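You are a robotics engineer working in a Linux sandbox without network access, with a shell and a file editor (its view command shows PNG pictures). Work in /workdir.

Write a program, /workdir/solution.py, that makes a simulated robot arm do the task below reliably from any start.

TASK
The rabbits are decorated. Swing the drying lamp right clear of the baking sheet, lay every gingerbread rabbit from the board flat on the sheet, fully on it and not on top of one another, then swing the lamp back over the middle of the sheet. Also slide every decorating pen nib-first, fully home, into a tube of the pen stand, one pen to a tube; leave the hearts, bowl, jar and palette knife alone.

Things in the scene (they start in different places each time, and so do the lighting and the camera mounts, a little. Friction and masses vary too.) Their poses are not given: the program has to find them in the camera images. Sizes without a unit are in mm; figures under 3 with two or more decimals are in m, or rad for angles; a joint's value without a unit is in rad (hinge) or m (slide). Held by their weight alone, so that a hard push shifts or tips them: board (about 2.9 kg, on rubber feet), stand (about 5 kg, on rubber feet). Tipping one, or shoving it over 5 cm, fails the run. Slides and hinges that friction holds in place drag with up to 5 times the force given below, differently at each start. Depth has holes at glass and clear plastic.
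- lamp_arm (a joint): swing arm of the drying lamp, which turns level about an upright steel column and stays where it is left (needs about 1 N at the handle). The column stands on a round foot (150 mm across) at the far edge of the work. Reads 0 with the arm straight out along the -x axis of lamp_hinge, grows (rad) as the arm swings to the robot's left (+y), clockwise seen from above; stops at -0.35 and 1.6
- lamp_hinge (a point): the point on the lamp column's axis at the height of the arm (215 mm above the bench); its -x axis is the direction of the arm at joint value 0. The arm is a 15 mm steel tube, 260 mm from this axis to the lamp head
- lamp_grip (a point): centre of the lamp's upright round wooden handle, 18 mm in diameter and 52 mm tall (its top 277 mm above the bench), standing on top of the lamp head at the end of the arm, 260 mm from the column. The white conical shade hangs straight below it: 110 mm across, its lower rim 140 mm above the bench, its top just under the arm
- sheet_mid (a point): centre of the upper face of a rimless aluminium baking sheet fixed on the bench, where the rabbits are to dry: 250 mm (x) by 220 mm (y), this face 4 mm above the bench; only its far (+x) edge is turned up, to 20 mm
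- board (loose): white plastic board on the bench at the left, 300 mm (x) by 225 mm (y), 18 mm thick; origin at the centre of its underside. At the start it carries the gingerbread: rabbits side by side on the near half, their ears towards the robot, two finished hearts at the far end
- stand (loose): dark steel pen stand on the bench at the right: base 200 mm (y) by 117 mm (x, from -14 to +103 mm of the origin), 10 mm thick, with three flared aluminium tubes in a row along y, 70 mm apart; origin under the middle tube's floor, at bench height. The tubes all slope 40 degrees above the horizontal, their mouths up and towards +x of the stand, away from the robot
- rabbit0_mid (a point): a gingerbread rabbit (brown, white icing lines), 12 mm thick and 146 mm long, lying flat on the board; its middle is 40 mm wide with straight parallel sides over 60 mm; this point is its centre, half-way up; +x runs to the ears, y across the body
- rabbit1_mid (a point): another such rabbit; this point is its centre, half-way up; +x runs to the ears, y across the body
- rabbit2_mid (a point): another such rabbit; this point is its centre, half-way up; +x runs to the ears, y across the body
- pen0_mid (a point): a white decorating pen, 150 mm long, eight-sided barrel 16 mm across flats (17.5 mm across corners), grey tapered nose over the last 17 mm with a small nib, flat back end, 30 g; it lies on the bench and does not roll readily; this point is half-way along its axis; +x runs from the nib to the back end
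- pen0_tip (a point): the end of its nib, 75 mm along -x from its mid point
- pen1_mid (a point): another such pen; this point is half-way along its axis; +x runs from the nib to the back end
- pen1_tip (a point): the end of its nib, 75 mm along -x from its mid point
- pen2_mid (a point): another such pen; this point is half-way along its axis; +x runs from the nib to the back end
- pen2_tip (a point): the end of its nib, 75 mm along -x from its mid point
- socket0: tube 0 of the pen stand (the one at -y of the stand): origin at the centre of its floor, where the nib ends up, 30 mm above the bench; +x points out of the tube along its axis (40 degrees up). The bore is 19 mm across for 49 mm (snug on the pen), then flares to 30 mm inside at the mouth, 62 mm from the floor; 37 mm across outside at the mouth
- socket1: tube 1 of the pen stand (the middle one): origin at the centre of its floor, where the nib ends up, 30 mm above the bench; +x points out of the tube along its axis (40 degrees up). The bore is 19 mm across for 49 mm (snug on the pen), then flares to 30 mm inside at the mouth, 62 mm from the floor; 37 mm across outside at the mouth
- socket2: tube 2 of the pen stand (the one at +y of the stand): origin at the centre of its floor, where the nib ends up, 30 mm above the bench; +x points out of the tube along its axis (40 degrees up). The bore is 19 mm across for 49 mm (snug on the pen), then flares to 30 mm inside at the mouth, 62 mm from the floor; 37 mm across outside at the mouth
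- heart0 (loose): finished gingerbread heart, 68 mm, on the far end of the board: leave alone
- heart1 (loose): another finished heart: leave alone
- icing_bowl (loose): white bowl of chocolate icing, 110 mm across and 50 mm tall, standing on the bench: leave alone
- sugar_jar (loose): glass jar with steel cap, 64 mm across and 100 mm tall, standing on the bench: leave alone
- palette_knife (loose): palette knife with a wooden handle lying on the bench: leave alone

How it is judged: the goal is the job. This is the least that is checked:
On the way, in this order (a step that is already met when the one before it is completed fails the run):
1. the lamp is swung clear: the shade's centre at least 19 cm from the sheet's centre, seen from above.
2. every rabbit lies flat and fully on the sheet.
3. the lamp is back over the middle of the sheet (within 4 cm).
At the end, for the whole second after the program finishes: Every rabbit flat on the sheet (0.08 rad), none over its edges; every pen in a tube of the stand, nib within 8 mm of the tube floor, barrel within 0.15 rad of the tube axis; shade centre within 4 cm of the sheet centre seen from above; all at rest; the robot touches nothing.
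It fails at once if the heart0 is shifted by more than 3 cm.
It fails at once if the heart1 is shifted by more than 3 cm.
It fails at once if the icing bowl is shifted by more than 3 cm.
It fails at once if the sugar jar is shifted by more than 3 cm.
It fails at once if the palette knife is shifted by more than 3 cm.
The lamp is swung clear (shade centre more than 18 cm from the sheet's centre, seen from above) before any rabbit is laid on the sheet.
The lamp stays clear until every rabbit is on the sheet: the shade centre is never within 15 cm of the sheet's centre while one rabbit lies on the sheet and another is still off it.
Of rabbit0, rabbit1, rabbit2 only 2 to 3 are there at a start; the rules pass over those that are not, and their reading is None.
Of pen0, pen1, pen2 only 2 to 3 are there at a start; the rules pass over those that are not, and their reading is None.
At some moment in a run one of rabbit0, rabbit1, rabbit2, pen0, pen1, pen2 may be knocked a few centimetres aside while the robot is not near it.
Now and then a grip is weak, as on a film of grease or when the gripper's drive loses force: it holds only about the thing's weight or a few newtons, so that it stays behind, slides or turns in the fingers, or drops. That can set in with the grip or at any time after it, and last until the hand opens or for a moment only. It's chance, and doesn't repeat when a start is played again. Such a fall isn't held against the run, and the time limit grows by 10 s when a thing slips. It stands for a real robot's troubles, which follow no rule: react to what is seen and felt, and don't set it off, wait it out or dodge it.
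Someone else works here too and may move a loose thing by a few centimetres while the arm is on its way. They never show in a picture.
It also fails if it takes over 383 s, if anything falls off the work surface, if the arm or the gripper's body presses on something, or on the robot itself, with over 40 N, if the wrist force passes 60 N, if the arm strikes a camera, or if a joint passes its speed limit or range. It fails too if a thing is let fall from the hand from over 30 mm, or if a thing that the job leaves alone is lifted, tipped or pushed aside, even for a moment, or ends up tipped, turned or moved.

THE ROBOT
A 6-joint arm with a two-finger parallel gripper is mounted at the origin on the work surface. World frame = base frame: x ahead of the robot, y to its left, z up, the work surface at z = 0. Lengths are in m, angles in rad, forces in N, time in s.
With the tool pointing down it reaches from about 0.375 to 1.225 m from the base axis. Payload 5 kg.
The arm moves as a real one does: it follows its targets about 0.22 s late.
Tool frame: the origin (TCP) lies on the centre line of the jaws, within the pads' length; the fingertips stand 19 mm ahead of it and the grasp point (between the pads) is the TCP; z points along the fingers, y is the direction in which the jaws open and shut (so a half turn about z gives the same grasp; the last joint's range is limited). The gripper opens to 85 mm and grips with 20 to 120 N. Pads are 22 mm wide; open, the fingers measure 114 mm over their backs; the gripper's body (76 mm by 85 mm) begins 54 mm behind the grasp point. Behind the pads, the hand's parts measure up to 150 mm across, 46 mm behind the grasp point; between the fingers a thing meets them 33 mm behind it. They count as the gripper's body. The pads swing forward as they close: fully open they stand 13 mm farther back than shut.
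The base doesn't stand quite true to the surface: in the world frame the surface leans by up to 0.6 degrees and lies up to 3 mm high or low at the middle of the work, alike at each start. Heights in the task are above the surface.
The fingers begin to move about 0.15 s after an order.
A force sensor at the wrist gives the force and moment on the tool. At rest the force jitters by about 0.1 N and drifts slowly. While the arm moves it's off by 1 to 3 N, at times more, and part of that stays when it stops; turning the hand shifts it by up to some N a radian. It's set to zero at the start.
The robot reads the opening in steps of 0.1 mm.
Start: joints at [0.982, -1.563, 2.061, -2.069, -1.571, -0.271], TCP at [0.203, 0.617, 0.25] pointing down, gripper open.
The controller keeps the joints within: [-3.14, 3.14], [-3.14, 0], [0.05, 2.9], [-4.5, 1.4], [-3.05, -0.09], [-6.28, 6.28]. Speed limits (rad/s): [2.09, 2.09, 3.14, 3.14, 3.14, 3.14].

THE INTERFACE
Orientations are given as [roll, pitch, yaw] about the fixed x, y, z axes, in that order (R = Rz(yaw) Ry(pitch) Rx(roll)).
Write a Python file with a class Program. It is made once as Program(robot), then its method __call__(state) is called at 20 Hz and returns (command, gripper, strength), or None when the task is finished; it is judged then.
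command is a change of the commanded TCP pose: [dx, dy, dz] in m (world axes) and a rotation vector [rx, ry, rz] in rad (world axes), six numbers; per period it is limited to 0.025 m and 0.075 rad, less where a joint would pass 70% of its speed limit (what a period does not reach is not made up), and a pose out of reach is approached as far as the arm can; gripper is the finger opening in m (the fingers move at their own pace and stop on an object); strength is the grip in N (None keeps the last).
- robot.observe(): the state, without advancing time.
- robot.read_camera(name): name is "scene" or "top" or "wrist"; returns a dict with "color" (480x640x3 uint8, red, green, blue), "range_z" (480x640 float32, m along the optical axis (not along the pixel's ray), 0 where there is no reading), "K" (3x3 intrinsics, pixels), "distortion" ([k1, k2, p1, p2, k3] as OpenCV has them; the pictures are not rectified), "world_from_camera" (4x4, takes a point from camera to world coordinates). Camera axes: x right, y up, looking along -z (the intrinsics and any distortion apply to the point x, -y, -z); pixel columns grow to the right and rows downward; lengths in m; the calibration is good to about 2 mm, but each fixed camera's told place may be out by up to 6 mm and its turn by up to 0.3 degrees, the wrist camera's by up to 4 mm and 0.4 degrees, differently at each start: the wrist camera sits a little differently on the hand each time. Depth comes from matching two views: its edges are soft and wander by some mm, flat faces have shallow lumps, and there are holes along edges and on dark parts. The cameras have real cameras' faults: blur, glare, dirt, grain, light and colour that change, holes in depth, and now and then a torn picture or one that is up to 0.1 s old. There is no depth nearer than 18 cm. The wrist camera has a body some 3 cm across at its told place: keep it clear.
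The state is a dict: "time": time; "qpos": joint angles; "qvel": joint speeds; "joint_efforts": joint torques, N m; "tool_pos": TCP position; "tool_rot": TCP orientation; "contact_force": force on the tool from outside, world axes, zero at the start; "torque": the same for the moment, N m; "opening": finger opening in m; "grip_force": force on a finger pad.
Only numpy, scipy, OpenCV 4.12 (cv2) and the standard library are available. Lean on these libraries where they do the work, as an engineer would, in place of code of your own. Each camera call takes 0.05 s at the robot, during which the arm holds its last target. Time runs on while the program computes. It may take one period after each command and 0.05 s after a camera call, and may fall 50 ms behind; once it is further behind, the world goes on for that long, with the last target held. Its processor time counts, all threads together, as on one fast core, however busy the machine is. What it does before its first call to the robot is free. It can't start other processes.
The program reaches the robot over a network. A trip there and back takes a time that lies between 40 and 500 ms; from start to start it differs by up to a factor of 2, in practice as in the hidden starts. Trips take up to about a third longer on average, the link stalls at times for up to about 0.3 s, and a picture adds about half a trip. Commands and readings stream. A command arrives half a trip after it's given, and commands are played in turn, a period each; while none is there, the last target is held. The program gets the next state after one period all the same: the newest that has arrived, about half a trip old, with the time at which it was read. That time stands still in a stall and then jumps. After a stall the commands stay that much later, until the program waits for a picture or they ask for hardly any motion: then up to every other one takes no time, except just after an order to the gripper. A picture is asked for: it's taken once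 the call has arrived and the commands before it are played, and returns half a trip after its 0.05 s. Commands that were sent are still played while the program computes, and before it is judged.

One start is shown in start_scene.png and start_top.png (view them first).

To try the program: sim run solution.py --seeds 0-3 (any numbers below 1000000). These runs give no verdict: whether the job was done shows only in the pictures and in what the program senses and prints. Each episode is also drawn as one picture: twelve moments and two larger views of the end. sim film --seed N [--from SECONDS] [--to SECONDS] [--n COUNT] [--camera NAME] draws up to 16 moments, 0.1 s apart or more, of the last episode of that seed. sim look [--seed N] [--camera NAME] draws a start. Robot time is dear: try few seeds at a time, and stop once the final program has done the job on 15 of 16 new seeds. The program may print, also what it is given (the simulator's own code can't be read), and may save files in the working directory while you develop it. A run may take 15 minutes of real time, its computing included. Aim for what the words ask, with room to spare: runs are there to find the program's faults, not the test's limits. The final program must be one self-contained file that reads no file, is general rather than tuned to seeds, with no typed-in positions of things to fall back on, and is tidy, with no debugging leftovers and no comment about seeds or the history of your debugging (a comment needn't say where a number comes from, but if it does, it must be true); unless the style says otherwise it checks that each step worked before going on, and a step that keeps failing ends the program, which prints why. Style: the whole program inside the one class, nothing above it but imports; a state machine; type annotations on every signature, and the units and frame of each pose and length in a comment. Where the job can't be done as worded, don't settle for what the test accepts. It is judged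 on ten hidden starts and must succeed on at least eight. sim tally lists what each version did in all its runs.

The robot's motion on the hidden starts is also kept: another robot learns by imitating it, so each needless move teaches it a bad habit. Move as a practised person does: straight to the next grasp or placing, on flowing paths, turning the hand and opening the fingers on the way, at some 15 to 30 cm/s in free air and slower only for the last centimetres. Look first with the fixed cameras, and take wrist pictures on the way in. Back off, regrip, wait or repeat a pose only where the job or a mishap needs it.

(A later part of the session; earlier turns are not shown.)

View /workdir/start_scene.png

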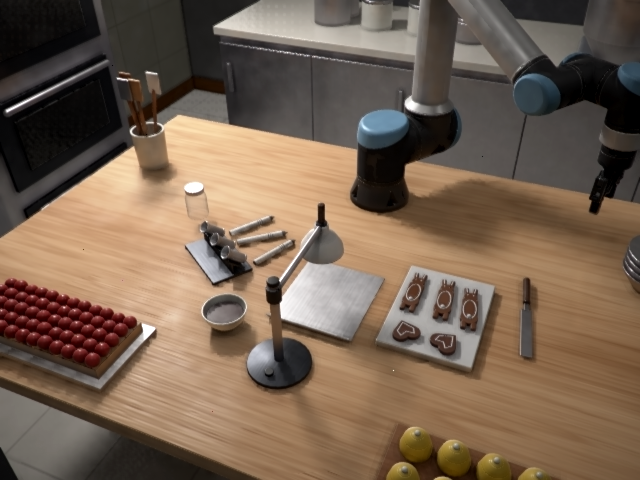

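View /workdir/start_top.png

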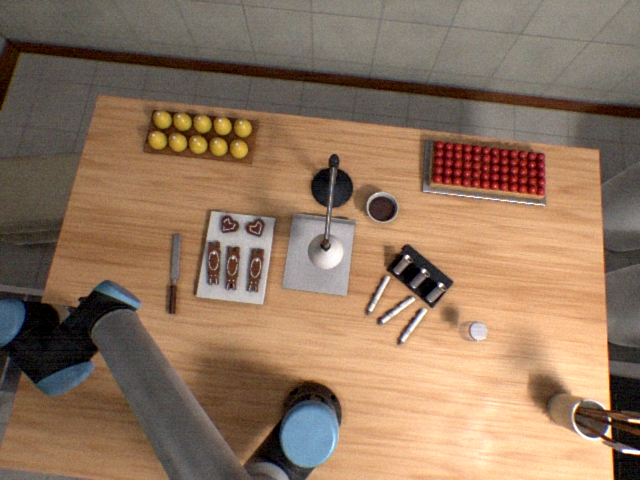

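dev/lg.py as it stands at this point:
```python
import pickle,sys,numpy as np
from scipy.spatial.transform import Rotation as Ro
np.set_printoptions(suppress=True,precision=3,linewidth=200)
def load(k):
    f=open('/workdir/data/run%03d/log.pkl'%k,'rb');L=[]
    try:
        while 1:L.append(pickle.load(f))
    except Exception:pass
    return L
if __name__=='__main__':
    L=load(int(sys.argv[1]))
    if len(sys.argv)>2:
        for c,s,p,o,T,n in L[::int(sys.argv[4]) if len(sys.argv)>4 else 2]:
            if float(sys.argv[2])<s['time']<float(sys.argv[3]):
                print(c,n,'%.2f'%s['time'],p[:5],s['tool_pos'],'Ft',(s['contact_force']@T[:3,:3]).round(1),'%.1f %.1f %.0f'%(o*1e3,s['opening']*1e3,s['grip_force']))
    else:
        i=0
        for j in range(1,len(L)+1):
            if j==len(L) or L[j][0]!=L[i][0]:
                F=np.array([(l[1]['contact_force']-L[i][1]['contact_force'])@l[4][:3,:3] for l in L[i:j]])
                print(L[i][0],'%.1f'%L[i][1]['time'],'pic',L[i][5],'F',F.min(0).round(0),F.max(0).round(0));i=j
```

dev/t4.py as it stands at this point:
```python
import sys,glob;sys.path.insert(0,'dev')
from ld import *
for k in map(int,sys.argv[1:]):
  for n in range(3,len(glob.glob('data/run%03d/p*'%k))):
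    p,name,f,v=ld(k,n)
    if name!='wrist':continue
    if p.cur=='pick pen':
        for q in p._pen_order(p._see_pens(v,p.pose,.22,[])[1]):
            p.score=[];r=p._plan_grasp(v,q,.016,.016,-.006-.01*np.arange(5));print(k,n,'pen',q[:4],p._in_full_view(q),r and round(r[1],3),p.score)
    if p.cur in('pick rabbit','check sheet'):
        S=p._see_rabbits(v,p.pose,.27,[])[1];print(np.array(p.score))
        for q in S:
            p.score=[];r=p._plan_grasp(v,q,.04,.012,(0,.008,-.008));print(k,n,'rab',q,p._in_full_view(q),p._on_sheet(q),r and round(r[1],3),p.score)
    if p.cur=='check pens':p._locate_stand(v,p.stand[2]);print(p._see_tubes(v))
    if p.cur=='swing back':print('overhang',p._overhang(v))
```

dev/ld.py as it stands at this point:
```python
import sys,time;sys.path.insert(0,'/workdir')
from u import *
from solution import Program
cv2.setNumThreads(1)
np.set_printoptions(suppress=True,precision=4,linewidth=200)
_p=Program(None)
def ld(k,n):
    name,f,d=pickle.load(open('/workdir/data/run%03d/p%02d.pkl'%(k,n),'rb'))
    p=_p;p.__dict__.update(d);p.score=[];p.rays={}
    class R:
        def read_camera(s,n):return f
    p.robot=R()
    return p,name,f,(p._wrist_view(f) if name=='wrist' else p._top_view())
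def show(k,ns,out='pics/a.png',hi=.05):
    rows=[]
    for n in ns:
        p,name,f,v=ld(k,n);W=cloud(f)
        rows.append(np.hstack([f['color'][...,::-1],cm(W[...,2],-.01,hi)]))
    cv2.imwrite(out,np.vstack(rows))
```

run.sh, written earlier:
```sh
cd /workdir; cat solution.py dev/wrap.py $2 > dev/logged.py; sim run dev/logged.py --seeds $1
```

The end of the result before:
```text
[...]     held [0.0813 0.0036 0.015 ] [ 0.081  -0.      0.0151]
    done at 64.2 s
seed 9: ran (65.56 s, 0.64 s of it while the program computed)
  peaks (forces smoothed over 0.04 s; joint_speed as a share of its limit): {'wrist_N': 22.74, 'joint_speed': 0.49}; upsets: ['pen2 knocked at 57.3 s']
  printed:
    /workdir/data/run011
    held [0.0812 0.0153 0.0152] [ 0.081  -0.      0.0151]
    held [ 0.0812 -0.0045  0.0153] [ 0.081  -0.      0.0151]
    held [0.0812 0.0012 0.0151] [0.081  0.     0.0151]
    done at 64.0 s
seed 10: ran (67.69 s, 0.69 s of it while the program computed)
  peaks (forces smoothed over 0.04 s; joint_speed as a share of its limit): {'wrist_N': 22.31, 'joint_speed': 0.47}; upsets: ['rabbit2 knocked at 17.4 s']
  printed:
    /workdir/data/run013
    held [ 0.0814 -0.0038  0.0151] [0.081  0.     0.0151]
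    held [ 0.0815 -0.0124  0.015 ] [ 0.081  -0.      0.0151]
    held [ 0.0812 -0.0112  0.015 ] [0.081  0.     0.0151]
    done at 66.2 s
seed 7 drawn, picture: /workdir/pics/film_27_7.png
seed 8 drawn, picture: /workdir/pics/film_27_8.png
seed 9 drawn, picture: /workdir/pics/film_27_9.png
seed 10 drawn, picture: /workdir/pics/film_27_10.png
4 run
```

```bash
cd /workdir; cat > dev/pk.py <<'E'
import sys;sys.path.insert(0,'/workdir/dev')
from lg import *
for k in map(int,sys.argv[1:]):
    L=load(k);F=np.array([l[1]['contact_force'] for l in L]);n=np.linalg.norm(F,axis=1);i=n.argmax()
    print(k,'peak',n[i].round(1),L[i][0],round(L[i][1]['time'],1),(F[i]@L[i][4][:3,:3]).round(1),'q3max',max(l[1]['qpos'][2] for l in L).round(2),' '.join(L[j][0].replace(' ','_') for j in range(len(L)) if j==0 or L[j][0]!=L[j-1][0]))
E
python3 dev/pk.py 10 11 12 13; python3 dev/t4.py 10 13 | grep -v "^\["; python3 - <<'E'
import cv2,numpy as np
cv2.imwrite('/workdir/pics/a.png',np.vstack([cv2.imread(f'/workdir/pics/film_27_{s}.png')[675:] for s in(7,8,9,10)]))
E
```

View /workdir/pics/a.png

```text
10 peak 32.0 lay rabbit 13.2 [ 11.2  -2.1 -29.9] q3max 2.65 find_lamp swing_clear pick_rabbit lay_rabbit pick_rabbit lay_rabbit pick_rabbit lay_rabbit pick_pen insert_pen pick_pen insert_pen check_pens check_sheet swing_back
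11 peak 23.5 insert pen 41.4 [  9.4   1.4 -21.5] q3max 2.71 find_lamp swing_clear pick_rabbit lay_rabbit pick_rabbit lay_rabbit pick_rabbit lay_rabbit pick_pen insert_pen pick_pen insert_pen pick_pen insert_pen check_pens swing_back
12 peak 28.2 lay rabbit 19.2 [ -0.5   1.2 -28.2] q3max 2.68 find_lamp swing_clear pick_rabbit lay_rabbit pick_rabbit lay_rabbit pick_rabbit lay_rabbit pick_pen insert_pen pick_pen insert_pen pick_pen insert_pen check_pens swing_back
13 peak 22.2 insert pen 43.2 [  5.3  -0.1 -21.6] q3max 2.69 find_lamp swing_clear pick_rabbit lay_rabbit pick_rabbit lay_rabbit pick_rabbit lay_rabbit pick_pen insert_pen pick_pen insert_pen pick_pen insert_pen check_pens swing_back
10 4 rab [ 0.46    0.2497  0.0242  3.0076 -0.      0.    ] True False 0.052 [3]
10 4 rab [ 0.4582  0.3925  0.0242  3.2881 -0.     -0.    ] False False 0.052 [0]
10 4 rab [0.4725 0.3213 0.0242 2.9503 0.     0.    ] True False 0.052 [1]
10 5 rab [ 0.4576  0.3921  0.0242  3.2877  0.     -0.    ] True False 0.052 [1]
10 5 rab [ 0.4724  0.3203  0.0241  2.9353  0.     -0.    ] True False 0.052 [1]
10 7 rab [ 0.4577  0.3911  0.0242  3.276  -0.     -0.    ] True False 0.052 [0]
10 9 pen [ 0.3658 -0.2604  0.0079  2.6871] True 0.034 [5]
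10 9 pen [ 0.319  -0.3164  0.008   2.5153] True 0.034 [1]
10 11 pen [ 0.3198 -0.316   0.0081  2.5125] True 0.034 [1]
{0: 7.704412782516545e-05, 1: 0.0006782077475931125}
10 15 rab [0.5147 0.0953 0.01   3.1421 0.     0.    ] False True None []
10 15 rab [0.4702 0.0039 0.0102 3.1797 0.     0.    ] False True None []
10 15 rab [ 0.5175 -0.0387  0.0101  3.1421  0.      0.    ] False True None []
overhang False
13 4 rab [0.5082 0.3995 0.0247 3.016  0.     0.    ] False False 0.052 [0]
13 4 rab [ 0.5086  0.2625  0.0246  3.142  -0.     -0.    ] True False 0.052 [6]
13 4 rab [ 0.5051  0.3276  0.0247  3.0599  0.     -0.    ] True False 0.052 [2]
13 5 rab [ 0.5086  0.3989  0.0248  3.0145 -0.      0.    ] True False 0.052 [1]
13 5 rab [0.5053 0.3263 0.0247 3.0385 0.     0.    ] True False 0.052 [2]
13 8 rab [ 0.508   0.398   0.0247  3.0074  0.     -0.    ] True False 0.052 [1]
13 10 pen [ 0.3855 -0.2064  0.0082  2.7571] True 0.034 [9]
13 10 pen [ 0.3479 -0.266   0.0082  2.413 ] True 0.034 [4]
13 12 pen [ 0.3487 -0.2658  0.0082  2.4127] True 0.034 [6]
13 12 pen [ 0.3166 -0.3292  0.0082  2.5306] True 0.034 [7]
13 14 pen [ 0.3171 -0.3283  0.0083  2.5373] True 0.034 [1]
{-1: 0.0003164321609858134, 0: 0.0010021801888182857, 1: 0.0007998166240627824}
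overhang False
```

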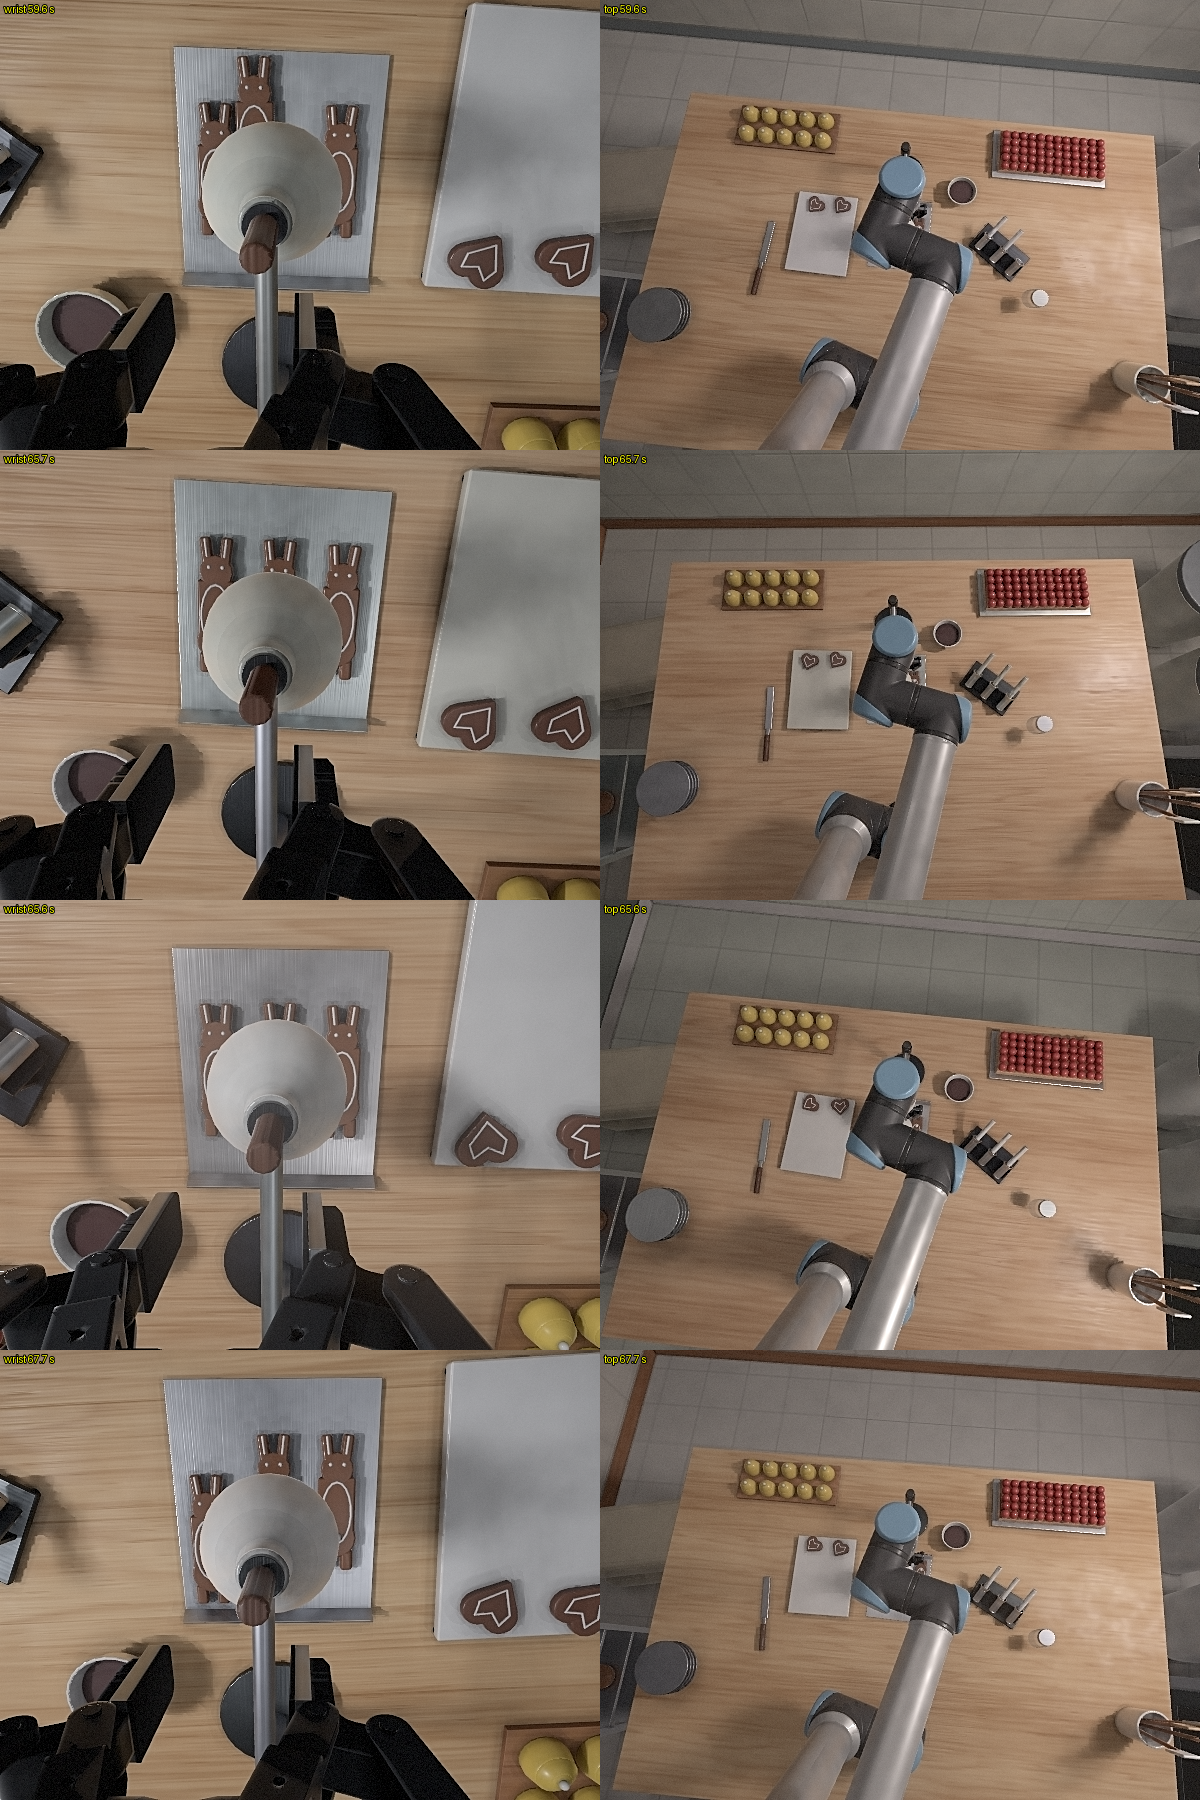

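```bash
cd /workdir; cat > dev/mkdrop.py <<'E'
import sys
print('''
_Logged = Program
class Program(_Logged):
    plan=%s
    hold_open=0; visits=None; prev=None
    def __call__(s, st):
        o=_Logged.__call__(s,st)
        if o is None: return o
        if s.plan and s.cur==s.plan[0][0] and not s.hold_open and s.opening==0 and st['grip_force']>10:
            p=s.pose; sh=s._local(p[None,:2],s.sheet)[0]; sd=s._local(p[None,:2],s.stand)[0]
            if eval(s.plan[0][1]):
                print('INJECT',s.plan.pop(0),round(st['time'],1)); s.hold_open=16; s.w=st['opening']
        if s.hold_open:
            s.hold_open-=1
            if s.hold_open>10: return o[0],s.w+.005,o[2]
        return o
'''%sys.argv[1])
E
python3 dev/mkdrop.py "[('lay rabbit','sh[1]<.17'),('insert pen','sd[0]>-.004'),('insert pen','p[4]>.6')]" > dev/inj.py; bash dev/run.sh 11 dev/inj.py; python3 dev/pk.py 14
```

```text
seed 11: ran (89.38 s, 0.93 s of it while the program computed)
  peaks (forces smoothed over 0.04 s; joint_speed as a share of its limit): {'wrist_N': 27.99, 'joint_speed': 0.48}; upsets: ['pen1 knocked at 24.0 s']
  printed:
    /workdir/data/run014
    INJECT ('lay rabbit', 'sh[1]<.17') 13.8
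    14.5 s: a rabbit slipped from the fingers
    INJECT ('insert pen', 'sd[0]>-.004') 38.7
    39.4 s: a pen slipped from the fingers
    44.7 s: a pen slipped from the fingers
    held [ 0.0808 -0.0061  0.0152] [0.081  0.     0.0151]
    INJECT ('insert pen', 'p[4]>.6') 49.8
    51.5 s: a pen slipped from the fingers
    held [ 0.0879 -0.013   0.0152] [ 0.081  -0.      0.0151]
    held [ 0.0806 -0.0029  0.0152] [0.081  0.     0.0151]
    held [0.0808 0.0197 0.015 ] [0.081  0.     0.0151]
    done at 87.9 s
seed 11 drawn, picture: /workdir/pics/film_28_11.png
1 run
14 peak 28.4 insert pen 47.4 [  5.1   5.9 -27.4] q3max 2.66 find_lamp swing_clear pick_rabbit lay_rabbit pick_rabbit lay_rabbit pick_rabbit lay_rabbit pick_rabbit lay_rabbit pick_pen insert_pen check_pens pick_pen insert_pen pick_pen insert_pen check_pens pick_pen insert_pen pick_pen insert_pen pick_pen insert_pen check_pens swing_back
```

```bash
cd /workdir; python3 dev/t4.py 14 | grep -v "^\["; python3 dev/lg.py 14 42.5 46 3;  python3 - <<'E'
import sys,glob;sys.path.insert(0,'dev')
from ld import *
T=[]
for n in range(5,30):
    try:p,name,f,v=ld(14,n)
    except: break
    if name=='wrist':
        i=cv2.resize(f['color'][...,::-1],(400,300));cv2.putText(i,f'{n} {p.cur}',(5,20),0,.6,(0,255,0),2);T.append(i)
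T+=[T[0]*0]*3
cv2.imwrite('pics/a.png',np.vstack([np.hstack(T[i*4:i*4+4]) for i in range(len(T)//4)]))
E
```

View /workdir/pics/a.png

```text
14 4 rab [ 0.4706  0.2465  0.0243  3.3223  0.     -0.    ] True False 0.052 [3]
14 4 rab [0.4669 0.3919 0.0244 3.0949 0.     0.    ] False False 0.052 [0]
14 4 rab [ 0.4753  0.3242  0.0244  3.2216  0.     -0.    ] True False 0.052 [0]
14 5 rab [0.4812 0.1672 0.006  3.1629 0.     0.    ] True False 0.049 [2]
14 6 rab [ 0.466   0.3913  0.0244  3.1099  0.     -0.    ] True False 0.052 [0]
14 6 rab [ 0.4769  0.3231  0.0243  3.2046 -0.      0.    ] True False 0.052 [4]
14 8 rab [0.4659 0.3898 0.0244 3.093  0.     0.    ] True False 0.052 [2]
14 10 pen [ 0.4596 -0.1691  0.008   2.1186] True 0.034 [9]
14 10 pen [ 0.376  -0.2593  0.0077  2.5972] True 0.034 [8]
{}
14 13 pen [ 0.4132 -0.1992  0.0083  3.1959] True 0.034 [6]
14 13 pen [ 0.3773 -0.2578  0.0081  2.6152] False 0.034 [3]
14 14 pen [ 0.4135 -0.1999  0.0083  3.1952] True 0.034 [1]
14 14 pen [ 0.3771 -0.2579  0.0081  2.6129] True 0.034 [1]
{}
14 17 pen [ 0.6228 -0.3402  0.0145  2.503 ] True 0.034 [7]
14 19 pen [ 0.3765 -0.2574  0.0082  2.6105] True 0.034 [3]
14 19 pen [ 0.3217 -0.3169  0.0081  2.4897] True 0.034 [0]
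14 21 pen [ 0.3227 -0.317   0.0082  2.4903] True 0.034 [1]
{-1: -8.608605905530142e-05, 0: 0.0004488142127571093, 1: 8.82423130347254e-05}
overhang False
pick pen 14 42.64 [ 0.416 -0.199  0.117  3.192  0.   ] [ 0.417 -0.2    0.118] Ft [-2.2  1.9 -0.1] 34.0 34.0 0
pick pen 14 42.79 [ 0.417 -0.199  0.1    3.194  0.   ] [ 0.417 -0.199  0.118] Ft [-2.2  1.9 -0.2] 34.0 34.0 0
pick pen 14 42.94 [ 0.419 -0.199  0.071  3.196  0.   ] [ 0.417 -0.199  0.117] Ft [-2.   1.7 -0.9] 34.0 34.0 0
pick pen 14 43.09 [ 0.419 -0.199  0.046  3.196  0.   ] [ 0.417 -0.199  0.112] Ft [-1.9  1.8 -1.2] 34.0 34.0 0
pick pen 14 43.24 [ 0.419 -0.199  0.03   3.196  0.   ] [ 0.418 -0.2    0.095] Ft [-2.6  2.2 -1.5] 34.0 34.0 0
pick pen 14 43.38 [ 0.419 -0.199  0.024  3.196  0.   ] [ 0.42  -0.2    0.071] Ft [-1.   0.5 -0.9] 34.0 34.0 0
pick pen 14 43.54 [ 0.419 -0.199  0.023  3.196  0.   ] [ 0.42  -0.199  0.046] Ft [-2.5  1.4  1.7] 0.0 34.0 0
pick pen 14 43.69 [ 0.419 -0.199  0.023  3.196  0.   ] [ 0.419 -0.199  0.031] Ft [-1.3  1.3  0.3] 0.0 34.0 0
pick pen 14 43.84 [ 0.419 -0.199  0.023  3.196  0.   ] [ 0.419 -0.199  0.024] Ft [-1.7  1.7 -0.1] 0.0 34.0 0
pick pen 14 43.98 [ 0.419 -0.199  0.023  3.196  0.   ] [ 0.419 -0.199  0.022] Ft [-1.9  1.7 -0.1] 0.0 21.9 0
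insert pen 14 44.14 [ 0.419 -0.199  0.024  3.196  0.   ] [ 0.42  -0.199  0.021] Ft [  1.8   4.2 -14.9] 0.0 15.2 24
insert pen 14 44.29 [ 0.419 -0.199  0.037  3.196  0.   ] [ 0.419 -0.199  0.021] Ft [-2.2  1.8 -0.6] 0.0 15.9 3
insert pen 14 44.43 [ 0.419 -0.199  0.065  3.196  0.   ] [ 0.419 -0.199  0.021] Ft [-1.9  1.9 -0.2] 0.0 15.9 3
insert pen 14 44.59 [ 0.422 -0.2    0.102  3.176  0.007] [ 0.419 -0.199  0.024] Ft [-1.4  1.8 -0.2] 0.0 15.9 2
pick pen 14 44.73 [ 0.428 -0.205  0.12   3.123  0.026] [ 0.419 -0.199  0.035] Ft [-2.1  3.9  0.5] 0.0 7.0 0
pick pen 14 44.89 [ 0.421 -0.202  0.12   3.158  0.014] [ 0.42  -0.2    0.064] Ft [-3.4  1.6  1.5] 0.0 0.0 0
pick pen 14 45.04 [ 0.414 -0.199  0.12   3.193  0.001] [ 0.425 -0.203  0.096] Ft [-3.   1.5 -1.4] 0.0 0.0 0
pick pen 14 45.19 [ 0.413 -0.199  0.12   3.196  0.   ] [ 0.427 -0.204  0.112] Ft [-2.4  1.4 -1.1] 34.0 0.0 0
pick pen 15 45.74 [ 0.414 -0.199  0.113  3.196  0.   ] [ 0.414 -0.2    0.118] Ft [-2.3  1.8 -0. ] 34.0 34.0 0
pick pen 15 45.88 [ 0.417 -0.199  0.091  3.195  0.   ] [ 0.414 -0.2    0.118] Ft [-2.   1.8 -0.1] 34.0 34.0 0
```

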